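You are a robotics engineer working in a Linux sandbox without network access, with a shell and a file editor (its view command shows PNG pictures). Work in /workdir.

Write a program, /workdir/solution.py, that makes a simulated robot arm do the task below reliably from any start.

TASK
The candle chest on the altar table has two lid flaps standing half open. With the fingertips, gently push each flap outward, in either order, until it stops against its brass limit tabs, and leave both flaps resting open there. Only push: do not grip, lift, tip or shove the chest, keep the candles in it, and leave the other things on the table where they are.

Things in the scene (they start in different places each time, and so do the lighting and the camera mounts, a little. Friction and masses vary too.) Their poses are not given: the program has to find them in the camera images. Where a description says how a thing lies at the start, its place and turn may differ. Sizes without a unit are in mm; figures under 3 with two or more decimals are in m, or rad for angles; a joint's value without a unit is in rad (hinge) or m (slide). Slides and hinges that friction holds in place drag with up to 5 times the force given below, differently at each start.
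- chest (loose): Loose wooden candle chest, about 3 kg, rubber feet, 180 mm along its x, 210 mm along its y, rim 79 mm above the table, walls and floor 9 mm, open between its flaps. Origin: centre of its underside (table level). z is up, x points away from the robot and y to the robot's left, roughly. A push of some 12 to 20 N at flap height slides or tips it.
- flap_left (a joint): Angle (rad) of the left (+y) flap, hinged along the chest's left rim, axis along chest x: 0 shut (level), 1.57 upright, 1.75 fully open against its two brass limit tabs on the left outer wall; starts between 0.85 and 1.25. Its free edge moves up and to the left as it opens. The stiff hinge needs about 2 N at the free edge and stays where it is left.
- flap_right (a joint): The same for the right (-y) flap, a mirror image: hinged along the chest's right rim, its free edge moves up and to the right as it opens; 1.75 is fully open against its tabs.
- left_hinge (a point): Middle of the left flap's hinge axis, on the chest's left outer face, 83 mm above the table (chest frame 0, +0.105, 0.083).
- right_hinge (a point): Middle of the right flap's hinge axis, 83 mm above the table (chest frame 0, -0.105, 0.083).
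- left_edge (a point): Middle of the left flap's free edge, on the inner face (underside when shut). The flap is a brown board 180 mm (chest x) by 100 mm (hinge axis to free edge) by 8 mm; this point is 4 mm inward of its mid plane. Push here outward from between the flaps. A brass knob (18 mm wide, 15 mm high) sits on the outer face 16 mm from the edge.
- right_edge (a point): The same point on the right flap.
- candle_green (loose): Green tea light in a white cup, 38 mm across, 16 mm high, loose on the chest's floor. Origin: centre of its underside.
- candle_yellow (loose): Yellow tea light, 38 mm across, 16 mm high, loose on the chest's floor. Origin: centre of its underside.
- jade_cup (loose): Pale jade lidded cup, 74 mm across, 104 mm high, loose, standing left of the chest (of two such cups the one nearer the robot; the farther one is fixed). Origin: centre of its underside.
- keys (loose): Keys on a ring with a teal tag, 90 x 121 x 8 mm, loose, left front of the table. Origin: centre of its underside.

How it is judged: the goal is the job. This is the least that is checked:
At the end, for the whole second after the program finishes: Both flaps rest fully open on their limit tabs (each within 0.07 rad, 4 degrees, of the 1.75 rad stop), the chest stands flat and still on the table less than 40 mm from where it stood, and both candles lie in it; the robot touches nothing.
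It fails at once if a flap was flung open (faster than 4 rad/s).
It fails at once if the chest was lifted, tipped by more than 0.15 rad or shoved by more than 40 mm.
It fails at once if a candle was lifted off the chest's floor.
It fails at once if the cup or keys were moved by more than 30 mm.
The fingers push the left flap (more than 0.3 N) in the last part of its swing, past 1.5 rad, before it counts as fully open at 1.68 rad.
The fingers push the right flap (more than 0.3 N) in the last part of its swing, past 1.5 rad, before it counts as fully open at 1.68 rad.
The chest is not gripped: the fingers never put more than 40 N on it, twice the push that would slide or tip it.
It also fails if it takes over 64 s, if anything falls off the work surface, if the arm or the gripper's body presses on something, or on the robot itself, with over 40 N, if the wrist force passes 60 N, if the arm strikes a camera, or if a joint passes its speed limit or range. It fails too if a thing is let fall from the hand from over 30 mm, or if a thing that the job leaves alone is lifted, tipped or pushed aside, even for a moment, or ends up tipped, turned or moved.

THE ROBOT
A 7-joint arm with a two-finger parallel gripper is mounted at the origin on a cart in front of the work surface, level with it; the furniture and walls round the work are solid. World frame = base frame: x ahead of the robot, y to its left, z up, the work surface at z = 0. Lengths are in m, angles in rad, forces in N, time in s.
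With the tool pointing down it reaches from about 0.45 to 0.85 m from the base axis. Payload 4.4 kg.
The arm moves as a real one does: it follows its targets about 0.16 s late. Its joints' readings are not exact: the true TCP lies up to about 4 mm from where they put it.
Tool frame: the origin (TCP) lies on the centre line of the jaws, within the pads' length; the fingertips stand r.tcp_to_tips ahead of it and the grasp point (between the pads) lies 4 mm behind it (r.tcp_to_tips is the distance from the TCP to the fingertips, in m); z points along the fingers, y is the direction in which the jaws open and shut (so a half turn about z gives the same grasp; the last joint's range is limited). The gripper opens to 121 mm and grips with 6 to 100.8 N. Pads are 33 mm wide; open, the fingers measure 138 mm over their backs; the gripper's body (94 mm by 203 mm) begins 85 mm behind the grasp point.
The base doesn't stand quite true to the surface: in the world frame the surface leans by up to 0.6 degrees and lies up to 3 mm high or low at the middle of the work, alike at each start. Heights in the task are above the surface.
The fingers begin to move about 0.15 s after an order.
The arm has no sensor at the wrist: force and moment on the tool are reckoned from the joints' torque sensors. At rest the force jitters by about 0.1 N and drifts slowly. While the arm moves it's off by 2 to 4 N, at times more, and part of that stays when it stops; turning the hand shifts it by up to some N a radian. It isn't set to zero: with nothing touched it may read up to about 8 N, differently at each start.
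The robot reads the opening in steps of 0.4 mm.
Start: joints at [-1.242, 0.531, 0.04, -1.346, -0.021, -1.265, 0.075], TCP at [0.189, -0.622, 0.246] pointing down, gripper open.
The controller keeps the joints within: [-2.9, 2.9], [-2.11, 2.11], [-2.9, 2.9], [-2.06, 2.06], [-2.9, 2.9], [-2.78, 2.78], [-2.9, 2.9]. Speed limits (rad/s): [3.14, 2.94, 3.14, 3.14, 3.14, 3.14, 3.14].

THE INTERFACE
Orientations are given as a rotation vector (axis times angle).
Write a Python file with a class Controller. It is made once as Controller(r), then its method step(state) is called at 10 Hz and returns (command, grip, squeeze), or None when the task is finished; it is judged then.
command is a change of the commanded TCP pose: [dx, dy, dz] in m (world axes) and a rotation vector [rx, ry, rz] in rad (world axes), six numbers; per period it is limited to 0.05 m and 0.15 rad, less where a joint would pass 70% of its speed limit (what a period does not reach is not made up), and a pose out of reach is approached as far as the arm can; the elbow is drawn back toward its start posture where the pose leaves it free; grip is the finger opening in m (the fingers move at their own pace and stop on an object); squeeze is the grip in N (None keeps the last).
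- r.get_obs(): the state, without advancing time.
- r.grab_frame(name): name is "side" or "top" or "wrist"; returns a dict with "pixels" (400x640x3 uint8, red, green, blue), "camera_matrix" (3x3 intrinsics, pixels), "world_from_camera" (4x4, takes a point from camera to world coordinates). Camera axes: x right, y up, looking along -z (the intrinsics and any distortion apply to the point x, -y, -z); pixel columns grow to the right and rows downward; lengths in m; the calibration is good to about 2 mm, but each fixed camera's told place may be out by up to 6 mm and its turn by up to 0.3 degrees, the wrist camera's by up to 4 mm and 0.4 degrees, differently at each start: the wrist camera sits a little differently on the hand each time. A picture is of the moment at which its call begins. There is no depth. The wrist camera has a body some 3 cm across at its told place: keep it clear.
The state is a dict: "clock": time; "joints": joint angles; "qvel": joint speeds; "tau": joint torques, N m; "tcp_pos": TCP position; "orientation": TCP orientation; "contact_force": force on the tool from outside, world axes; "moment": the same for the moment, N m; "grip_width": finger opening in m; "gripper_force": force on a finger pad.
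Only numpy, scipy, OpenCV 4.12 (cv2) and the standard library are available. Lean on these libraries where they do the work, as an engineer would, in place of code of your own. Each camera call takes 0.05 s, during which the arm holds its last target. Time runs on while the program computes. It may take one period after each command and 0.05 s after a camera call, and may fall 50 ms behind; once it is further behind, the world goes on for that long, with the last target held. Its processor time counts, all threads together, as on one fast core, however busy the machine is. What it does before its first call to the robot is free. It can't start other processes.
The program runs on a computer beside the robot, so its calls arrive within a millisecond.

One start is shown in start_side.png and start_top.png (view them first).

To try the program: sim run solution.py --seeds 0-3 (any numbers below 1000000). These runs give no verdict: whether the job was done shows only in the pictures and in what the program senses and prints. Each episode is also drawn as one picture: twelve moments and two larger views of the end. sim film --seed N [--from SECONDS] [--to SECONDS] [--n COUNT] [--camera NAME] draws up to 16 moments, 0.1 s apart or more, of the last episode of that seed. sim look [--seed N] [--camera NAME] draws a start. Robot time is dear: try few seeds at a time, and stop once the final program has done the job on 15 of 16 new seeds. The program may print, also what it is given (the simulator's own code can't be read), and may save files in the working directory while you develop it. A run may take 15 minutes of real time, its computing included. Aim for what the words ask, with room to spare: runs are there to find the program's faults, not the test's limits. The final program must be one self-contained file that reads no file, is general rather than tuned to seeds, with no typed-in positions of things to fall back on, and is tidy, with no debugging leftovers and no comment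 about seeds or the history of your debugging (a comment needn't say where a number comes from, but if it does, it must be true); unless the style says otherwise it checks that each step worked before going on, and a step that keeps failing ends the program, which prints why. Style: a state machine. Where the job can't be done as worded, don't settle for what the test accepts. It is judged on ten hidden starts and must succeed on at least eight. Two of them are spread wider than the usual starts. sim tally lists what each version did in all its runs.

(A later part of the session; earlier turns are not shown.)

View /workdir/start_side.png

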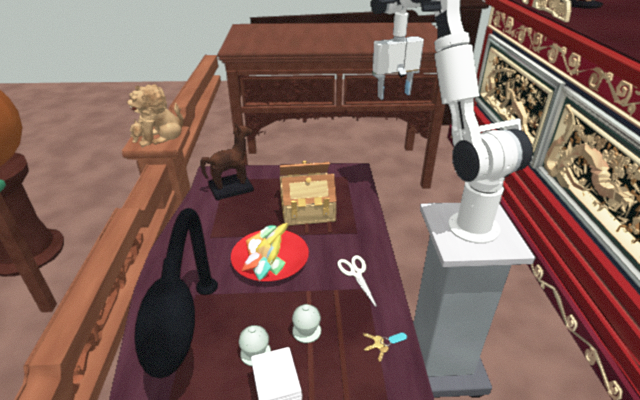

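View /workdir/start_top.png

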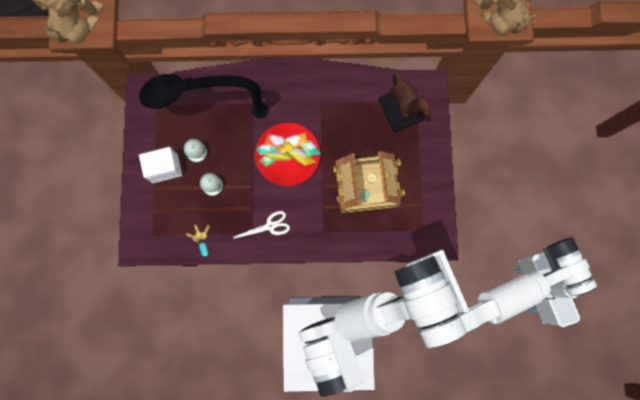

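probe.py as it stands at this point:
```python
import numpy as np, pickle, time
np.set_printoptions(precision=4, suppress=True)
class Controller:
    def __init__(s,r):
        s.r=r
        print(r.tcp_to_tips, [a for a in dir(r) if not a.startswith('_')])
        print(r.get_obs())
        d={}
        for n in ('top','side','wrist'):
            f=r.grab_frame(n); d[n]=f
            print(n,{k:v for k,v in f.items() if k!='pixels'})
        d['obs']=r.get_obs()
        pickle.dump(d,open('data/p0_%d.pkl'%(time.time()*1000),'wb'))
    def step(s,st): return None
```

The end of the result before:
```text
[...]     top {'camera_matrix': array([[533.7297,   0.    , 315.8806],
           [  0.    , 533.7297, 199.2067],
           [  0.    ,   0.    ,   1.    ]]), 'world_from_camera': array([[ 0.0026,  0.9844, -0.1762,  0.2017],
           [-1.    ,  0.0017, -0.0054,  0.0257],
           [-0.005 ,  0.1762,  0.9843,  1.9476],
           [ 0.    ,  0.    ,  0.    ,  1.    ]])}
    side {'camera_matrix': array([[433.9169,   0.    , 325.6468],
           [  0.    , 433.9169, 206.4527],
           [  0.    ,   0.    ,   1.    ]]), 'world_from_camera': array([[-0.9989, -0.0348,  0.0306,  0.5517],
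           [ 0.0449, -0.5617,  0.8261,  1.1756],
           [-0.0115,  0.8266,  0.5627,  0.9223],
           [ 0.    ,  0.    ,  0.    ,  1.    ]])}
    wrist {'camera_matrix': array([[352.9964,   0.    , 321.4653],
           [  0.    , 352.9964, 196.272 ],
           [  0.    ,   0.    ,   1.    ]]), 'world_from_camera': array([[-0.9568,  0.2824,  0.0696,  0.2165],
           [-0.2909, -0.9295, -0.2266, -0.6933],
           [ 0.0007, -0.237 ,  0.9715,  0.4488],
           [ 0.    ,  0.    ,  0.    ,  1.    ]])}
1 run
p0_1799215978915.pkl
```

```bash
cd /workdir; cat > seg.py <<'E'
import cv2,numpy as np,pickle,glob
ims=[cv2.imread(f'pics/look_{i}.png') for i in range(1,5)]+[cv2.imread('start_top.png')]
rows=[]
for im in ims:
    c=im[110:260,300:470]
    h=cv2.cvtColor(c,cv2.COLOR_BGR2HSV)
    H=cv2.applyColorMap(np.clip(h[...,0].astype(int)*8,0,255).astype(np.uint8),cv2.COLORMAP_JET)
    rows.append(np.vstack([c,H,cv2.cvtColor(h[...,1],cv2.COLOR_GRAY2BGR),cv2.cvtColor(h[...,2],cv2.COLOR_GRAY2BGR)]))
cv2.imwrite('m.png',cv2.resize(np.hstack(rows),None,fx=2,fy=2,interpolation=cv2.INTER_NEAREST))
im=cv2.imread('start_top.png');h=cv2.cvtColor(im,cv2.COLOR_BGR2HSV)
for n,(x,y) in dict(flap=(353,160),flap2=(382,160),panel=(346,180),floor=(375,192),shade=(359,172),mat=(340,120),cloth=(440,200),rail=(300,35),flr=(500,180),horse=(405,100),lion=(505,15)).items(): print(n,im[y,x],h[y,x])
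E
python3 seg.py
```

View /workdir/m.png

```text
flap [ 68 108 159] [ 13 146 159]
flap2 [ 69 108 153] [ 14 140 153]
panel [109 159 185] [ 20 105 185]
floor [133 195 224] [ 20 104 224]
shade [ 84 122 142] [ 20 104 142]
mat [34 32 67] [178 133  67]
cloth [62 46 83] [167 114  83]
rail [37 54 84] [ 11 143  84]
flr [ 82  91 121] [  7  82 121]
horse [40 51 80] [  8 128  80]
lion [ 86 120 145] [ 17 104 145]
```

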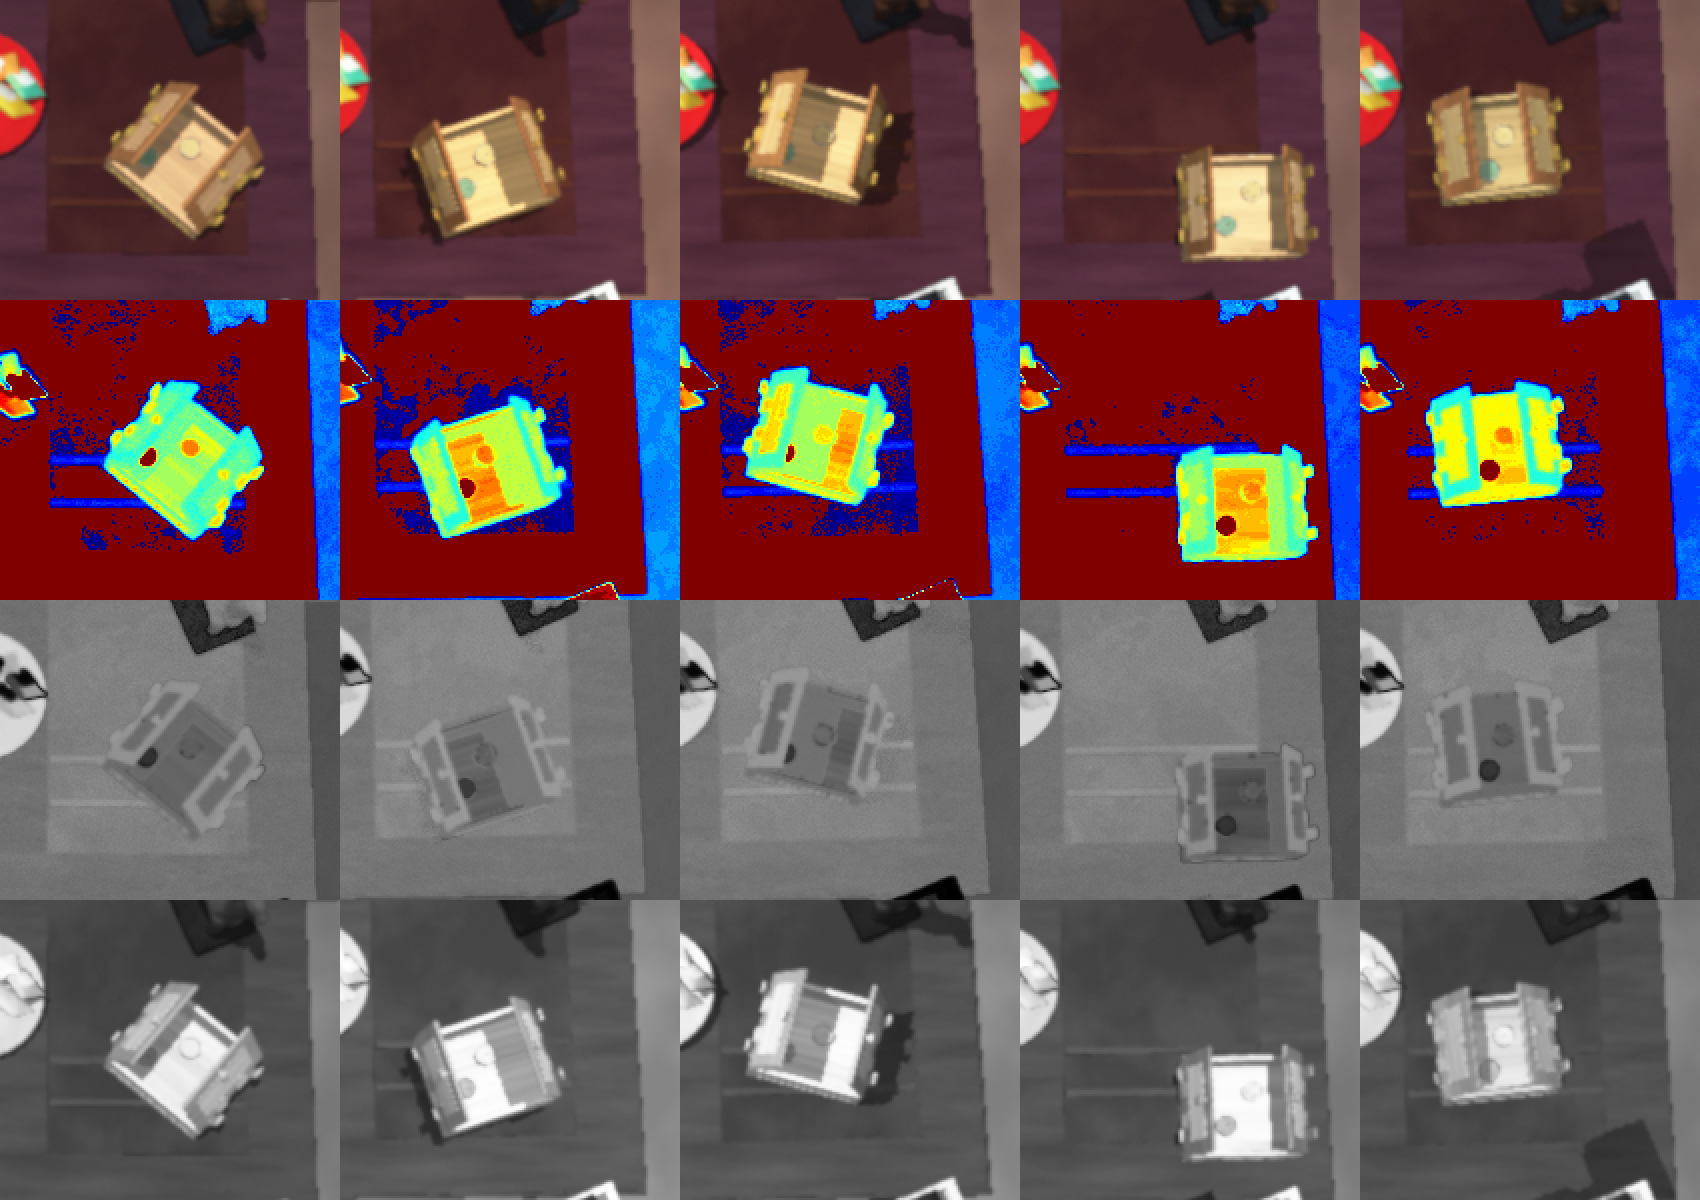

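```bash
cd /workdir; cat > probe.py <<'E'
import numpy as np, pickle, time, cv2
from scipy.spatial.transform import Rotation as R
np.set_printoptions(precision=4, suppress=True)
def back(f,uv,z):
    K,T=f['camera_matrix'],f['world_from_camera']
    d=np.c_[(uv[:,0]-K[0,2])/K[0,0],-(uv[:,1]-K[1,2])/K[1,1],-np.ones(len(uv))]@T[:3,:3].T
    return T[:3,3]+d*((z-T[2,3])/d[:,2])[:,None]
def coarse(f):
    h=cv2.cvtColor(f['pixels'],cv2.COLOR_RGB2HSV)
    m=cv2.inRange(h,(10,70,85),(30,190,255))
    m=cv2.morphologyEx(m,cv2.MORPH_OPEN,np.ones((3,3)))
    n,l,s,c=cv2.connectedComponentsWithStats(m)
    P=back(f,c,0.09); ok=[i for i in range(1,n) if 0.3<P[i,0]<0.9 and abs(P[i,1])<0.6]
    i=max(ok,key=lambda i:s[i,4])
    v,u=np.nonzero(l==i); p=back(f,np.c_[u,v],0.09)[:,:2]
    (cx,cy),wh,a=cv2.minAreaRect(p.astype(np.float32))
    a=np.radians(a) if wh[0]<wh[1] else np.radians(a+90)
    return np.array([cx,cy]),(a+np.pi/2)%np.pi-np.pi/2,wh
class Controller:
    def __init__(s,r):
        s.r=r; s.log=[]; s.shots=[]; s.g=s.run()
    def shot(s,names):
        s.shots.append(dict(obs=s.r.get_obs(),**{n:s.r.grab_frame(n) for n in names}))
    def go(s,p,yaw,T):
        Rg=R.from_euler('z',yaw)*R.from_euler('x',np.pi)
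        dp=np.array(p)-s.p; dr=(Rg*s.R.inv()).as_rotvec(); n=int(T*10)
        k=np.diff((1-np.cos(np.linspace(0,np.pi,n+1)))/2)
        for w in k: yield np.r_[dp*w,dr*w]
        s.p=np.array(p); s.R=Rg
        for _ in range(6): yield np.zeros(6)
        print(s.st['tcp_pos']-s.p,(R.from_rotvec(s.st['orientation'])*Rg.inv()).as_rotvec(),s.st['joints'],s.st['contact_force'])
    def run(s):
        s.p=s.st['tcp_pos'].copy(); s.R=R.from_rotvec(s.st['orientation'])
        s.shot(['top','side'])
        c,a,wh=coarse(s.shots[0]['top']); print(c,a,wh)
        ex=np.array([np.cos(a),np.sin(a)])
        yield from s.go([*(c-0.03*ex),0.30],a,3)
        s.shot(['top','side','wrist'])
        yield from s.go([*(c-0.0*ex),0.22],a,1)
        s.shot(['top','side','wrist'])
        pickle.dump((s.shots,s.log),open('data/p1_%.3f_%.3f.pkl'%tuple(c),'wb'))
    def step(s,st):
        s.st=st; s.log.append(st)
        c=next(s.g,None)
        return None if c is None else (c,0.0,10.)
E
sim run probe.py --seeds 0-2; ls data
python3 -c "
import cv2,numpy as np,pickle,glob
rows=[]
for f in sorted(glob.glob('data/p1*')):
    sh,_=pickle.load(open(f,'rb'))
    rows.append(np.hstack([sh[1]['wrist']['pixels'],sh[2]['wrist']['pixels'],sh[2]['side']['pixels']])[...,::-1])
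cv2.imwrite('m.png',np.vstack(rows))"
```

View /workdir/m.png

```text
seed 0: ran (6.9 s)
  peaks (forces smoothed over 0.04 s; joint_speed as a share of its limit): {'wrist_N': 0.73, 'joint_speed': 0.13}
  printed:
    [ 0.5785 -0.236 ] -0.6973502627548758 (0.24741984903812408, 0.22550418972969055)
    [-0.0001 -0.0006  0.0003] [-0.0007 -0.0005 -0.0004] [-0.4188  0.3818  0.162  -1.4417 -0.0626 -1.3224  0.4448] [-1.5508  1.7376 -4.4971]
    [-0.0001 -0.0003  0.0003] [-0.0006 -0.0004  0.    ] [-0.3852  0.4935  0.0906 -1.4763 -0.047  -1.1733  0.4101] [-2.1238  2.0291 -4.1227]
seed 1: ran (6.9 s)
  peaks (forces smoothed over 0.04 s; joint_speed as a share of its limit): {'wrist_N': 0.75, 'joint_speed': 0.12}
  printed:
    [ 0.5239 -0.1838] 0.29480857043089537 (0.20261988043785095, 0.24664157629013062)
    [-0.0001 -0.0005  0.0003] [-0.     -0.0007 -0.0003] [-0.4773  0.252   0.2291 -1.6287 -0.0592 -1.267  -0.532 ] [ 1.0487  2.4042 -1.5899]
    [-0.0001 -0.0004  0.0004] [-0.0001 -0.0008 -0.0002] [-0.3514  0.3687  0.1121 -1.6767 -0.0452 -1.0979 -0.5208] [0.9422 1.8651 0.4396]
seed 2: ran (6.9 s)
  peaks (forces smoothed over 0.04 s; joint_speed as a share of its limit): {'wrist_N': 0.74, 'joint_speed': 0.14}
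  printed:
    [ 0.5981 -0.1675] -0.3025770446201701 (0.24783827364444733, 0.2226162701845169)
    [-0.0001 -0.0006  0.0003] [-0.0005 -0.0006 -0.0004] [-0.3547  0.3652  0.2126 -1.467  -0.0783 -1.3169  0.1668] [ 0.8825 -1.0335 -2.4592]
    [-0.0001 -0.0003  0.0004] [-0.0005 -0.0007  0.    ] [-0.2892  0.4826  0.118  -1.4934 -0.0598 -1.1683  0.1414] [-0.2719  0.3983 -3.0587]
seed 0 drawn, picture: /workdir/pics/film_4_0.png
seed 1 drawn, picture: /workdir/pics/film_4_1.png
seed 2 drawn, picture: /workdir/pics/film_4_2.png
3 run
p0_1799215978915.pkl
p1_0.524_-0.184.pkl
p1_0.578_-0.236.pkl
p1_0.598_-0.167.pkl
```

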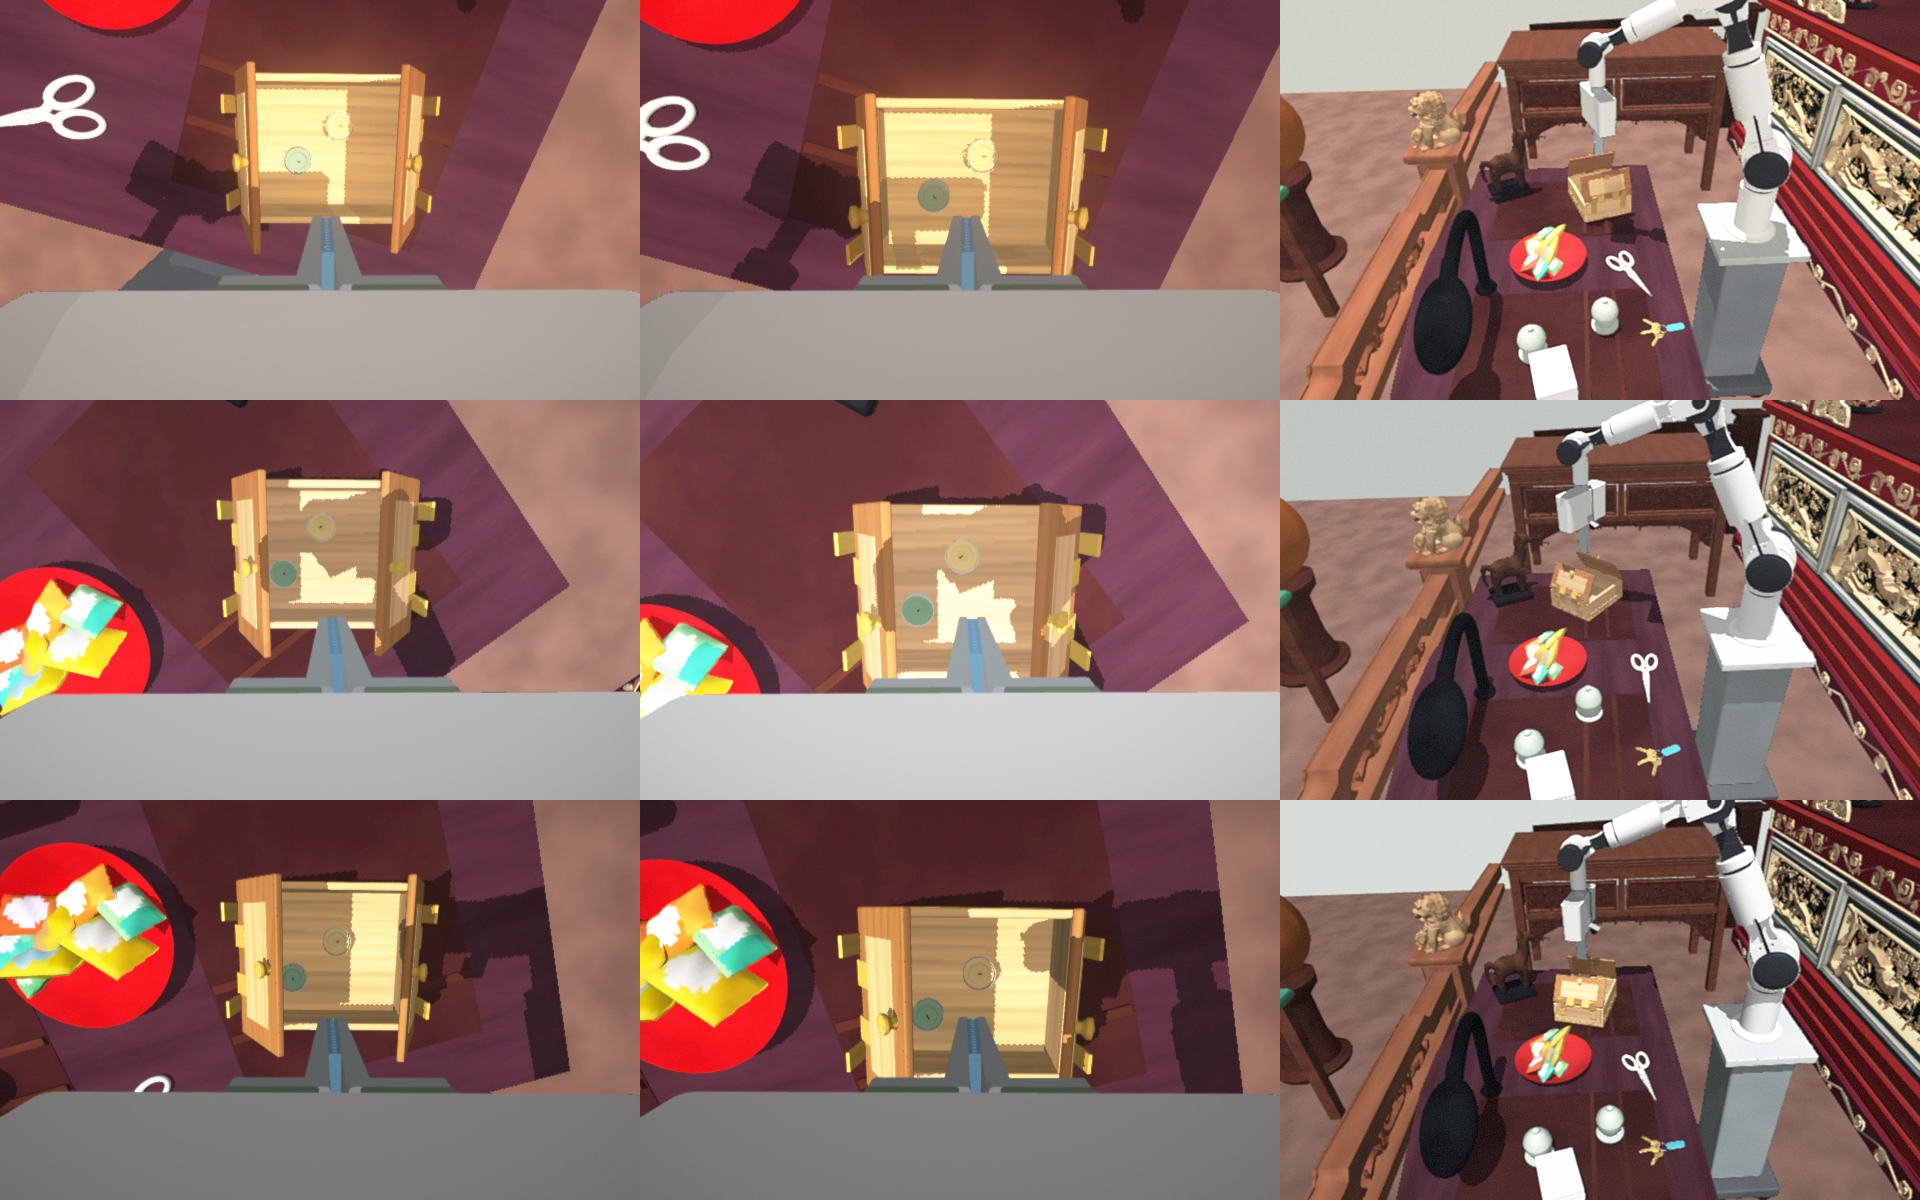

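```bash
cd /workdir; python3 -c "
import cv2,numpy as np,pickle,glob
rows=[]
for f in sorted(glob.glob('data/p1*')):
    sh,_=pickle.load(open(f,'rb'))
    c=sh[1]['wrist']['pixels'][50:300,200:460,::-1].copy()
    h=cv2.cvtColor(c,cv2.COLOR_BGR2HSV)
    x=c.astype(float)+1
    q=(x[...,1]-x[...,0]*0)/x[...,2]
    H=cv2.applyColorMap(np.clip((q-0.4)/0.6*255,0,255).astype(np.uint8),cv2.COLORMAP_JET)
    rows.append(np.vstack([c,H]))
cv2.imwrite('m.png',cv2.resize(np.hstack(rows),None,fx=2.5,fy=2.5,interpolation=cv2.INTER_CUBIC))"
```

View /workdir/m.png

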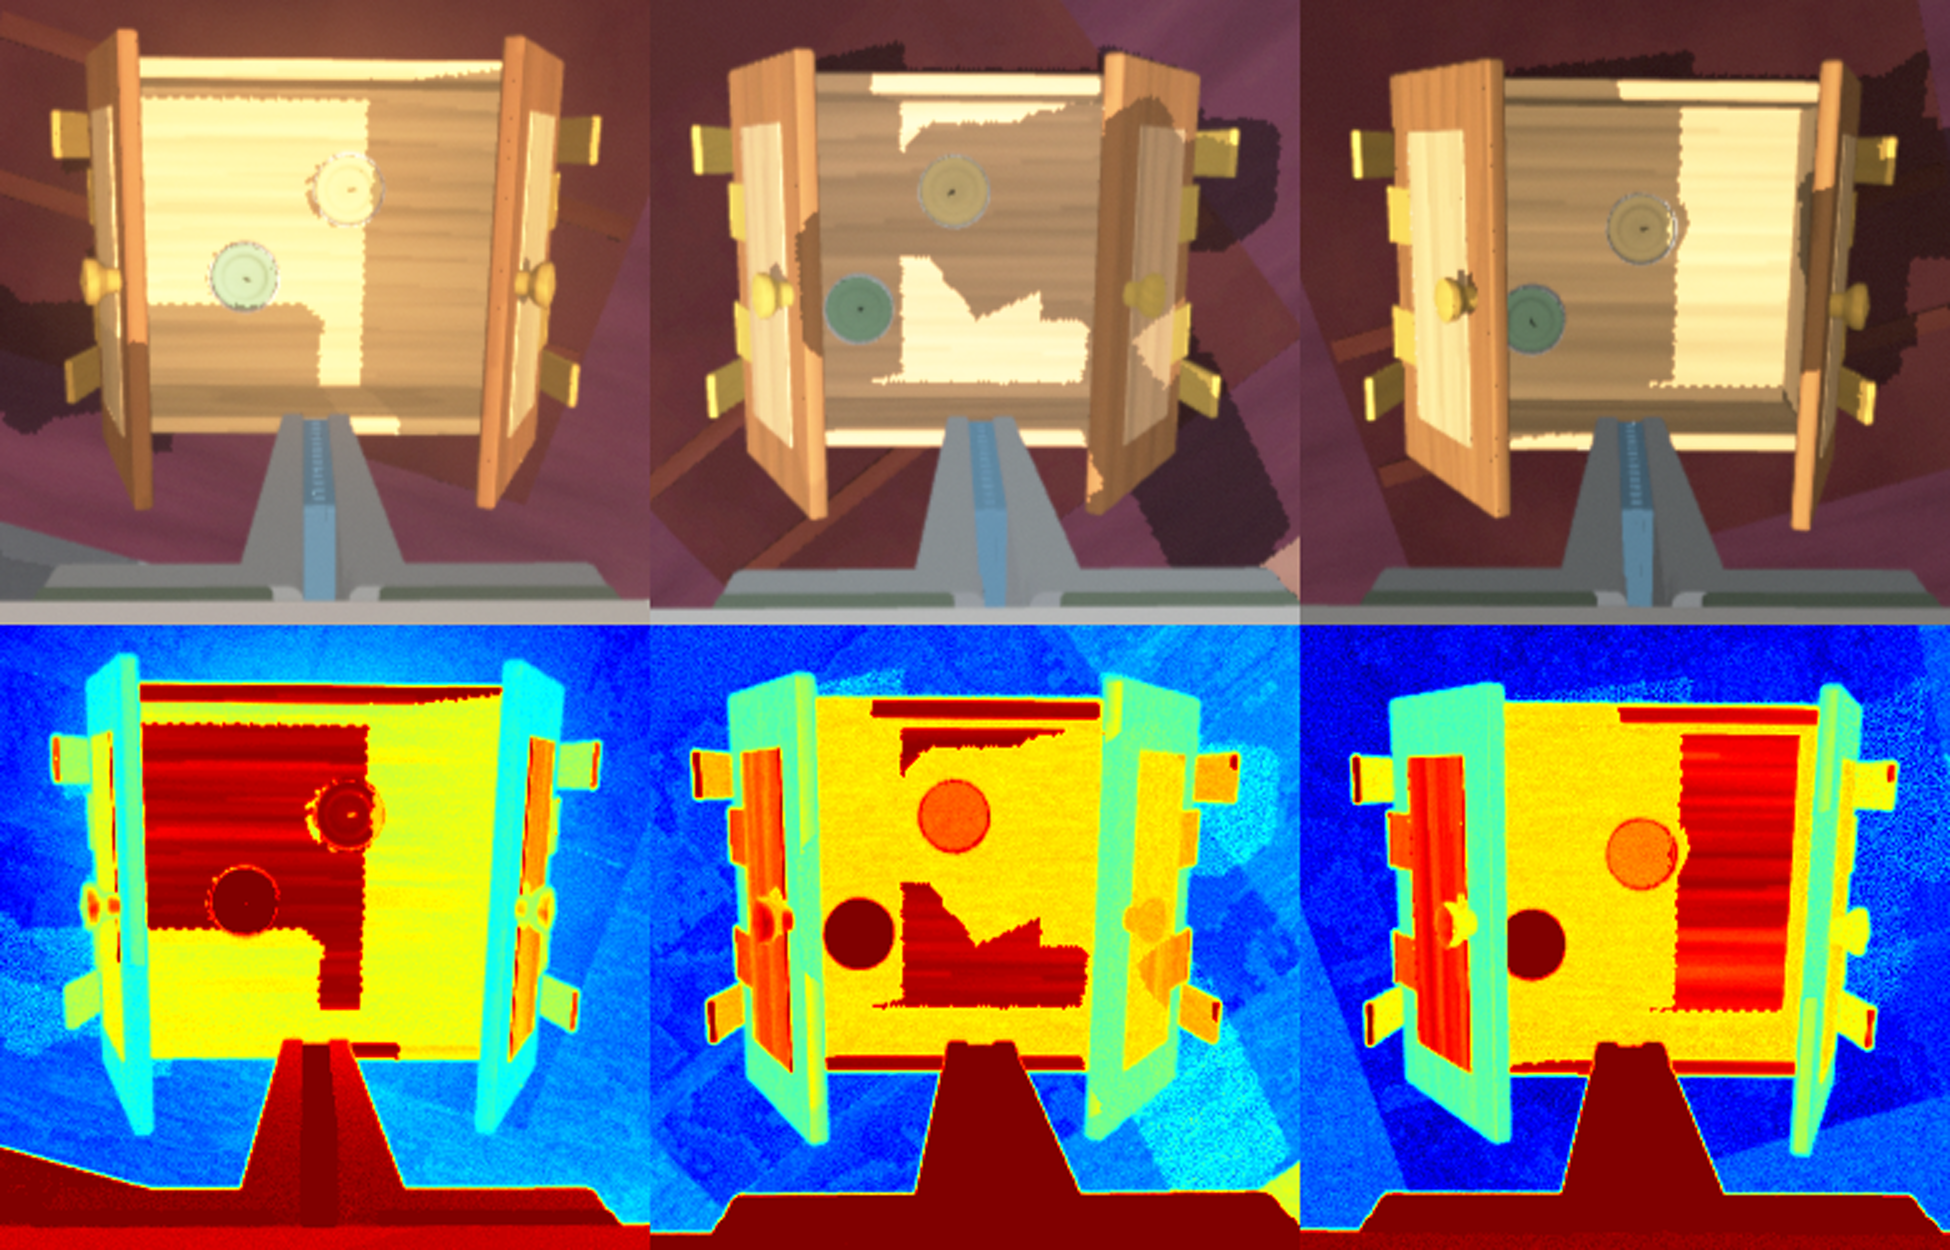

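```bash
cd /workdir; cat > vis.py <<'E'
import itertools

import cv2
import numpy as np
from scipy import ndimage, optimize
from scipy.spatial.transform import Rotation

# ---------------------------------------------------------------- the chest
HALF_X, HALF_Y, RIM_Z = 0.090, 0.105, 0.079
HINGE_Z, FLAP_LEN, FLAP_HALF_T = 0.083, 0.100, 0.004
STOP_ANGLE = 1.75
LEFT, RIGHT = 1, -1
# A chest state is the vector (x, y, z, yaw, left flap angle, right flap angle).
X, Y, Z, YAW = range(4)
ANGLE = {LEFT: 4, RIGHT: 5}
CORNERS = np.array(list(itertools.product((0.0, 1.0), repeat=3)))


def to_world(chest, points):
    c, s = np.cos(chest[YAW]), np.sin(chest[YAW])
    return np.asarray(points) @ np.array([[c, s, 0], [-s, c, 0], [0, 0, 1]]) + chest[:3]


def flap_point(side, angle, x, radius, outward):
    """Chest-frame place of a point given along the hinge, from it, and off the mid plane."""
    c, s = np.cos(angle), np.sin(angle)
    y = HALF_Y - radius * c + outward * s
    return np.stack(np.broadcast_arrays(x, side * y, HINGE_Z + radius * s + outward * c), -1)


def chest_boxes(chest):
    """World corners of the body, the left flap and the right flap: 3 x 8 x 3."""
    body = CORNERS * [2 * HALF_X, 2 * HALF_Y, RIM_Z] - [HALF_X, HALF_Y, 0]
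    board = CORNERS * [2 * HALF_X, FLAP_LEN, 2 * FLAP_HALF_T] - [HALF_X, 0, FLAP_HALF_T]
    flaps = [flap_point(side, chest[i], *board.T) for side, i in ANGLE.items()]
    return to_world(chest, [body, *flaps])


# ------------------------------------------------------------------- vision
# Green over red hardly changes in shadow, and tells the three surfaces apart.
TABLE_TONE, FLAP_TONE, BODY_TONE = 0.50, 0.67, 0.80


class View:
    """One camera picture with its geometry."""

    def __init__(self, frame):
        self.rgb = frame["pixels"]
        self.K = np.array(frame["camera_matrix"])
        self.pose = np.array(frame["world_from_camera"])
        rgb = cv2.GaussianBlur(self.rgb.astype(np.float32), (0, 0), 0.7)
        self.tone = np.clip(rgb[..., 1] / (rgb[..., 0] + 1), 0.4, BODY_TONE + 0.05)
        self.clear = np.ones(self.tone.shape, np.uint8)

    def project(self, points):
        p = (points - self.pose[:3, 3]) @ self.pose[:3, :3] * [1, -1, -1] @ self.K.T
        return p[..., :2] / p[..., 2:]

    def on_level(self, pixels, z):
        rays = np.c_[pixels, np.ones(len(pixels))] @ np.linalg.inv(self.K).T * [1, -1, -1]
        rays = rays @ self.pose[:3, :3].T
        return self.pose[:3, 3] + rays * (z - self.pose[2, 3]) / rays[:, 2:]


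def fill_hull(image, pixels, value):
    hull = cv2.convexHull(np.round(pixels * 16).astype(np.int32))
    cv2.fillConvexPoly(image, hull, value, shift=4)


def wrist_view(frame, tcp, rotation):
    """A wrist picture, its camera aligned with the shut fingers and the hand masked out."""
    view = View(frame)
    pad = tcp + rotation.apply([0.012, 0, 0])
    u, v = view.project(pad).astype(int)
    window = view.rgb[v - 10:v + 25, u - 25:u + 25].astype(float)
    rows, cols = np.nonzero(window[..., 2] > 1.3 * window[..., 0] + 5)
    if len(rows) < 30:
        return None
    tip = rows < rows.min() + 12
    seen = np.array([[u - 25 + cols[tip].mean(), v - 10 + rows[tip].mean()]])
    jaw_axis = rotation.apply([0, 1, 0])
    view.pose[:3, 3] -= jaw_axis * ((view.on_level(seen, pad[2])[0] - pad) @ jaw_axis)
    u, v = seen[0]
    fill_hull(view.clear, np.array([[u - 20, v - 12], [u + 20, v - 12],
                                    [u - 42, v + 50], [u + 42, v + 50]]), 0)
    view.clear[int(v) + 45:] = 0
    return view


def match_regions(view, chest, spans, steps=9, rounds=3):
    """Search each entry of `spans` in turn for the drawing that is most like the picture."""
    outline = view.project(chest_boxes(chest)).reshape(-1, 2)
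    margin = 0.2 * np.ptp(outline, axis=0).max()
    low = np.clip(outline.min(0) - margin, 0, None).astype(int)
    high = (outline.max(0) + margin).astype(int)
    window = np.s_[low[1]:high[1], low[0]:high[0]]
    tone, clear = view.tone[window], view.clear[window] > 0
    seen = tone[clear] - tone[clear].mean()
    seen /= np.linalg.norm(seen)

    def likeness(state):
        drawing = np.full(tone.shape, TABLE_TONE, np.float32)
        for box, value in zip(view.project(chest_boxes(state)), (BODY_TONE, FLAP_TONE, FLAP_TONE)):
            fill_hull(drawing, box - low, value)
        drawn = drawing[clear]
        return float(drawn @ seen / (drawn.std() * np.sqrt(drawn.size) + 1e-9))

    for shrink in 0.5 ** np.arange(rounds):
        for index, span in spans.items():
            tries = chest + np.outer(np.linspace(-span, span, steps) * shrink, np.eye(6)[index])
            chest = max(tries, key=likeness)
    return chest, likeness(chest)


def locate_chest(view):
    """Rough chest state from the top camera, or None."""
    wood = cv2.inRange(cv2.cvtColor(view.rgb, cv2.COLOR_RGB2HSV), (10, 70, 75), (30, 200, 255))
    wood = cv2.morphologyEx(wood, cv2.MORPH_OPEN, np.ones((5, 5), np.uint8))
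    fits = []
    for contour in cv2.findContours(wood, cv2.RETR_LIST, cv2.CHAIN_APPROX_SIMPLE)[0]:
        rim = view.on_level(contour[:, 0], RIM_Z)[:, :2].astype(np.float32)
        (x, y), size, turn = cv2.minAreaRect(rim)
        if not (x > 0.2 and np.hypot(x, y) < 0.95 and 0.13 < min(size) and max(size) < 0.36):
            continue
        for yaw in np.radians(turn + np.arange(0, 180, 45)):
            guess = np.array([x, y, 0, yaw, 1.05, 1.05])
            fits.append(match_regions(view, guess, {X: 0.02, Y: 0.02, YAW: 0.3, 4: 0.15, 5: 0.15}))
    if not fits:
        return None
    chest, likeness = max(fits, key=lambda fit: fit[1])
    print(np.round(sorted(f[1] for f in fits),3))
    chest[YAW] = (chest[YAW] + np.pi / 2) % np.pi - np.pi / 2
    return chest if likeness > 0.5 else None


def find_edges(view, chest, reach):
    """Look up to `reach` pixels across the predicted outlines for the steps in tone.

    Returns, for each step found, its box, its weights on that box's corners, its pixel and
    the outline's normal; and, for each box, the share of its visible outline that was found.
    """
    boxes = view.project(chest_boxes(chest))
    labels = np.zeros(view.tone.shape, np.uint8)
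    for label, box in enumerate(boxes, 1):
        fill_hull(labels, box, label)
    offsets = np.arange(-reach - 1, reach + 1.1, 0.5)
    found, shares = [], []

    def sample(image, pixels, order=0):
        return ndimage.map_coordinates(image, [pixels[..., 1], pixels[..., 0]], order=order)

    for k, box in enumerate(boxes):
        hull = cv2.convexHull(box.astype(np.float32), returnPoints=False)[:, 0]
        weights, normals = [], []
        for a, b in zip(hull, np.roll(hull, -1)):
            along = box[b] - box[a]
            length = np.linalg.norm(along)
            for t in np.arange(2.5, length - 2, 3) / length:
                weights.append((1 - t) * np.eye(8)[a] + t * np.eye(8)[b])
                normals.append(np.array([along[1], -along[0]]) / length)
        weights, normals = np.array(weights), np.array(normals)
        pixels = weights @ box
        inside, outside = (sample(labels, pixels + d * normals) for d in (-2, 2))
        lines = pixels[:, None] + offsets[:, None] * normals[:, None]
        visible = (inside == k + 1) & (outside <= 1) & sample(view.clear, lines).all(1)
        rise = np.where(outside == 1, 1, -1)[:, None]
        profile = sample(view.tone, lines, 1)
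        step = rise * (profile[:, 4:] - profile[:, :-4])
        peak = step.max(1, keepdims=True)
        near = np.abs(np.arange(step.shape[1]) - step.argmax(1)[:, None]) <= 3
        mass = np.clip(step - 0.5 * peak, 0, None) * near + 1e-9
        shift = mass @ offsets[2:-2] / mass.sum(1)
        good = visible & (peak[:, 0] > 0.035)
        shares.append(good.sum() / max(visible.sum(), 1))
        found.append((np.full(good.sum(), k), weights[good],
                      (pixels + shift[:, None] * normals)[good], normals[good]))
    return [np.concatenate(part) for part in zip(*found)], shares


def fit_edges(view, chest):
    """Refine the chest state on the outlines; also returns the worst box's share found."""
    for reach in (6, 4, 3, 2):
        (box, weights, pixels, normals), shares = find_edges(view, chest, reach)

        def misfit(state):
            model = np.einsum("nc,ncd->nd", weights, view.project(chest_boxes(state))[box])
            return np.r_[((model - pixels) * normals).sum(1), state[Z] / 0.005]

        sol = optimize.least_squares(misfit, chest, loss="cauchy", f_scale=reach / 4,
                                       x_scale=[1, 1, 1, 10, 10, 10], max_nfev=15)
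        chest=sol.x
    view.dbg=(pixels,sol.fun,shares)
    return chest, min(shares)
E
cat > tv.py <<'E'
from vis import *
import pickle,glob,time
np.set_printoptions(precision=4, suppress=True)
def draw(v,c,S=3):
    im=cv2.resize(v.rgb[...,::-1],None,fx=S,fy=S,interpolation=cv2.INTER_CUBIC)
    for b in v.project(chest_boxes(c)):
        cv2.polylines(im,[cv2.convexHull(np.round((b+.5)*S-.5).astype(np.int32))],True,(255,255,0),1)
    if hasattr(v,'dbg'):
        for p,e in zip(v.dbg[0],v.dbg[1]): cv2.circle(im,tuple(np.round((p+.5)*S-.5).astype(int)),1,(0,255,0) if abs(e)<1 else (0,0,255),-1)
    return im
if __name__=='__main__':
  rows=[]
  for f in sorted(glob.glob('data/p1*')):
    sh,_=pickle.load(open(f,'rb'))
    t=time.process_time(); v=View(sh[0]['top']); c=locate_chest(v); print(c,time.process_time()-t)
    col=[]
    for k in (1,2):
        t=time.process_time(); o=sh[k]['obs']; v=wrist_view(sh[k]['wrist'],o['tcp_pos'],Rotation.from_rotvec(o['orientation']))
        print('  shift',(v.pose-sh[k]['wrist']['world_from_camera'])[:3,3])
        c1,l=match_regions(v,c,{X:.016,Y:.016,YAW:.08,4:.25,5:.25}); c2,q=fit_edges(v,c1)
        print('  ',c1,l,'\n  ',c2,np.round(v.dbg[2],2),np.median(abs(v.dbg[1])),time.process_time()-t)
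        col.append(draw(v,c2)[150:850,570:1410])
    rows.append(np.hstack(col))
  cv2.imwrite('m.png',np.vstack(rows))
E
python3 tv.py
```

View /workdir/m.png

```text
[0.842 0.861 0.867 0.945]
[ 0.5202 -0.1806  0.      0.2994  1.2562  1.1438] 0.23402528700000014
  shift [ 0.0008 -0.0025  0.    ]
   [ 0.5232 -0.1886  0.      0.2794  1.2094  1.1594] 0.870132655009027 
   [ 0.5241 -0.1909 -0.0006  0.2856  1.2363  1.1472] [1.   0.98 0.99] 0.24060344528718963 0.29639710100000016
Traceback (most recent call last):
  File "/workdir/tv.py", line 19, in <module>
    print('  shift',(v.pose-sh[k]['wrist']['world_from_camera'])[:3,3])
                     ^^^^^^
AttributeError: 'NoneType' object has no attribute 'pose'
```

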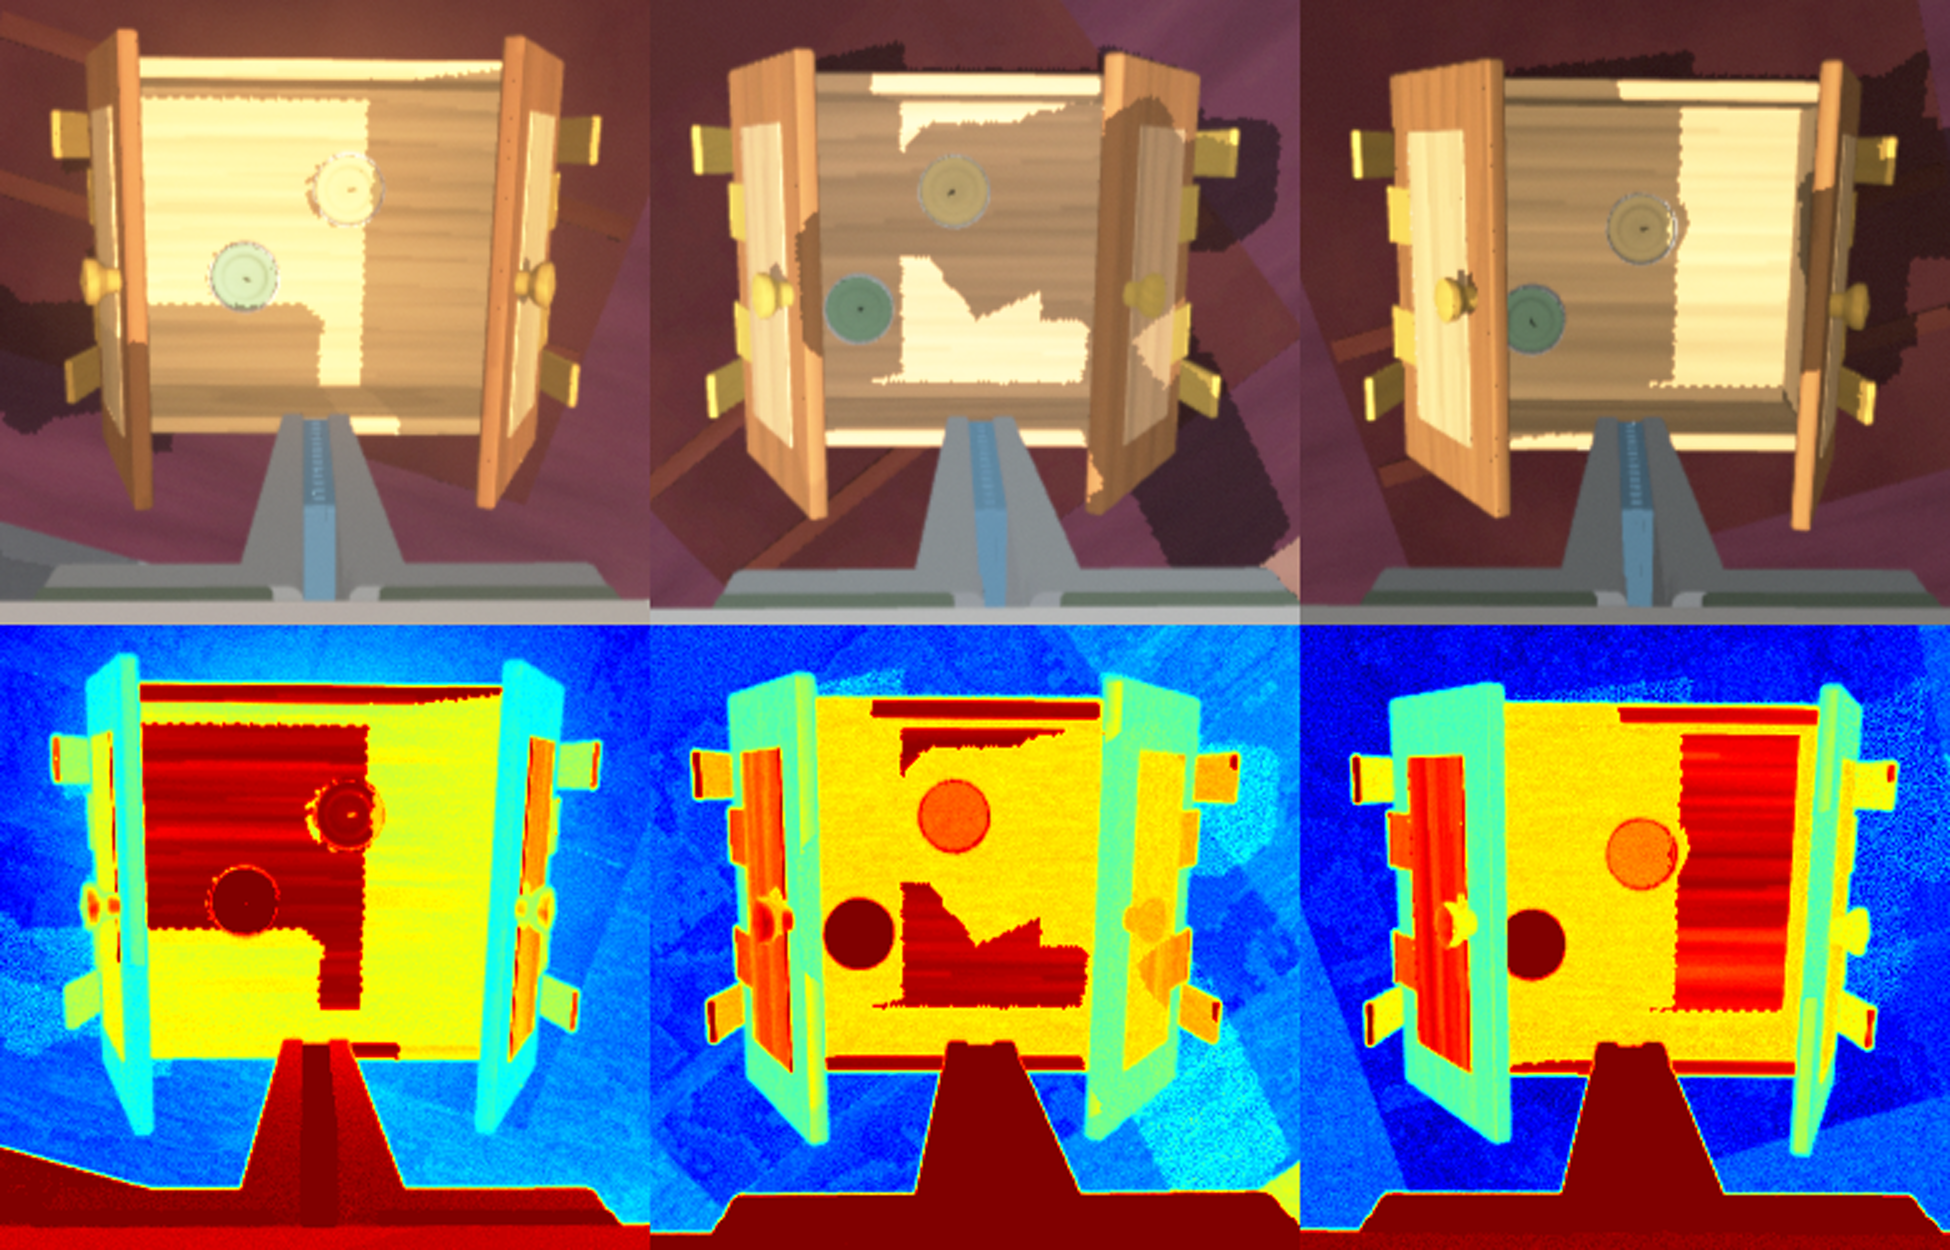

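```bash
cd /workdir; python3 -c "
from vis import *
import pickle,glob
np.set_printoptions(precision=2,suppress=True,linewidth=220)
for f in sorted(glob.glob('data/p1*')):
    sh,_=pickle.load(open(f,'rb'))
    for k in (1,2):
        o=sh[k]['obs'];v=View(sh[k]['wrist']);R=Rotation.from_rotvec(o['orientation'])
        u,w=v.project(o['tcp_pos']+R.apply([0.012,0,0])).astype(int); print(u,w,R.inv().apply(v.pose[:3,3]-o['tcp_pos'])*1000, v.K[0],v.K[1,2])
        x=v.rgb.astype(float); q=x[...,2]/x[...,0]
        print(q[w+10,u-18:u+19]); print(q[w+40,u-18:u+19])
"
```

```text
330 220 [  76.56   -5.71 -202.59] [353.     0.   321.47] 196.27200177881022
[0.92 0.93 0.93 0.92 0.92 0.93 0.92 0.93 0.93 1.11 1.3  1.33 1.32 1.35 1.37 1.37 1.34 1.32 1.3  1.25 1.02 0.92 0.92 0.91 0.91 0.91 0.92 0.9  0.9  0.91 0.91 0.89 0.83 0.59 0.51 0.51 0.49]
[0.98 0.96 0.97 0.97 0.97 0.96 0.97 0.96 1.   1.24 1.48 1.5  1.5  1.5  1.49 1.48 1.5  1.5  1.49 1.49 1.49 1.45 1.13 0.97 0.96 0.96 0.96 0.96 0.96 0.96 0.96 0.96 0.97 0.96 0.96 0.96 0.97]
330 221 [  76.59   -5.64 -202.56] [353.     0.   321.47] 196.27200177881022
[0.89 0.89 0.89 0.89 0.89 0.89 0.89 0.89 0.9  1.04 1.23 1.24 1.25 1.29 1.28 1.28 1.27 1.25 1.24 1.22 1.02 0.89 0.89 0.88 0.89 0.89 0.88 0.89 0.89 0.88 0.89 0.87 0.7  0.64 0.67 0.65 0.5 ]
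[0.94 0.95 0.94 0.94 0.94 0.94 0.94 0.94 0.98 1.19 1.43 1.46 1.47 1.46 1.44 1.45 1.43 1.45 1.44 1.44 1.44 1.41 1.09 0.94 0.94 0.94 0.94 0.93 0.94 0.94 0.94 0.94 0.94 0.94 0.94 0.94 0.94]
330 220 [  76.5    -5.76 -202.58] [353.     0.   321.47] 196.27200177881022
[0.52 0.52 0.52 0.69 0.99 1.06 1.07 1.07 1.07 1.07 1.07 1.07 1.07 1.08 1.07 1.11 1.43 1.64 1.66 1.65 1.65 1.67 1.68 1.65 1.67 1.66 1.54 1.11 1.06 1.07 1.07 1.07 1.06 1.07 1.07 1.07 1.07]
[1.07 1.07 1.07 1.07 1.06 1.07 1.07 1.07 1.06 1.07 1.07 1.07 1.07 1.06 1.07 1.07 1.07 1.11 1.44 1.67 1.68 1.68 1.71 1.69 1.68 1.69 1.69 1.69 1.69 1.66 1.44 1.11 1.07 1.07 1.06 1.07 1.06]
330 221 [  76.6    -5.67 -202.56] [353.     0.   321.47] 196.27200177881022
[0.88 0.88 0.88 0.85 0.87 1.07 1.07 1.07 1.06 1.07 1.06 1.07 1.06 1.06 1.07 1.1  1.4  1.62 1.67 1.66 1.67 1.67 1.65 1.67 1.65 1.63 1.54 1.13 1.07 1.06 1.06 1.07 1.07 1.06 1.06 1.06 1.07]
[1.07 1.06 1.07 1.06 1.06 1.06 1.06 1.06 1.06 1.07 1.07 1.06 1.07 1.06 1.06 1.07 1.06 1.1  1.35 1.66 1.67 1.67 1.68 1.69 1.67 1.67 1.67 1.69 1.68 1.66 1.44 1.11 1.06 1.06 1.06 1.07 1.07]
330 220 [  76.53   -5.75 -202.57] [353.     0.   321.47] 196.27200177881022
[0.6  0.6  0.61 0.7  0.99 1.03 1.05 1.04 1.04 1.04 1.04 1.04 1.05 1.04 1.05 1.19 1.57 1.6  1.61 1.62 1.61 1.64 1.64 1.61 1.63 1.55 1.26 1.06 1.03 1.04 1.05 1.04 1.05 1.04 1.03 1.04 1.04]
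[1.03 1.04 1.04 1.05 1.05 1.04 1.04 1.05 1.04 1.04 1.03 1.04 1.05 1.04 1.05 1.04 1.17 1.63 1.67 1.66 1.67 1.66 1.66 1.66 1.67 1.65 1.67 1.66 1.61 1.25 1.03 1.04 1.04 1.03 1.04 1.05 1.05]
330 221 [  76.58   -5.65 -202.54] [353.     0.   321.47] 196.27200177881022
[0.53 0.53 0.55 0.66 0.98 1.04 1.04 1.05 1.03 1.04 1.04 1.05 1.04 1.04 1.04 1.16 1.54 1.62 1.63 1.64 1.62 1.63 1.63 1.61 1.61 1.57 1.27 1.05 1.03 1.05 1.04 1.02 1.04 1.05 1.05 1.04 1.03]
[1.04 1.05 1.04 1.04 1.05 1.03 1.05 1.05 1.04 1.04 1.04 1.04 1.04 1.04 1.05 1.05 1.15 1.62 1.65 1.66 1.66 1.67 1.65 1.67 1.68 1.64 1.66 1.67 1.63 1.26 1.07 1.04 1.04 1.03 1.03 1.04 1.04]
```

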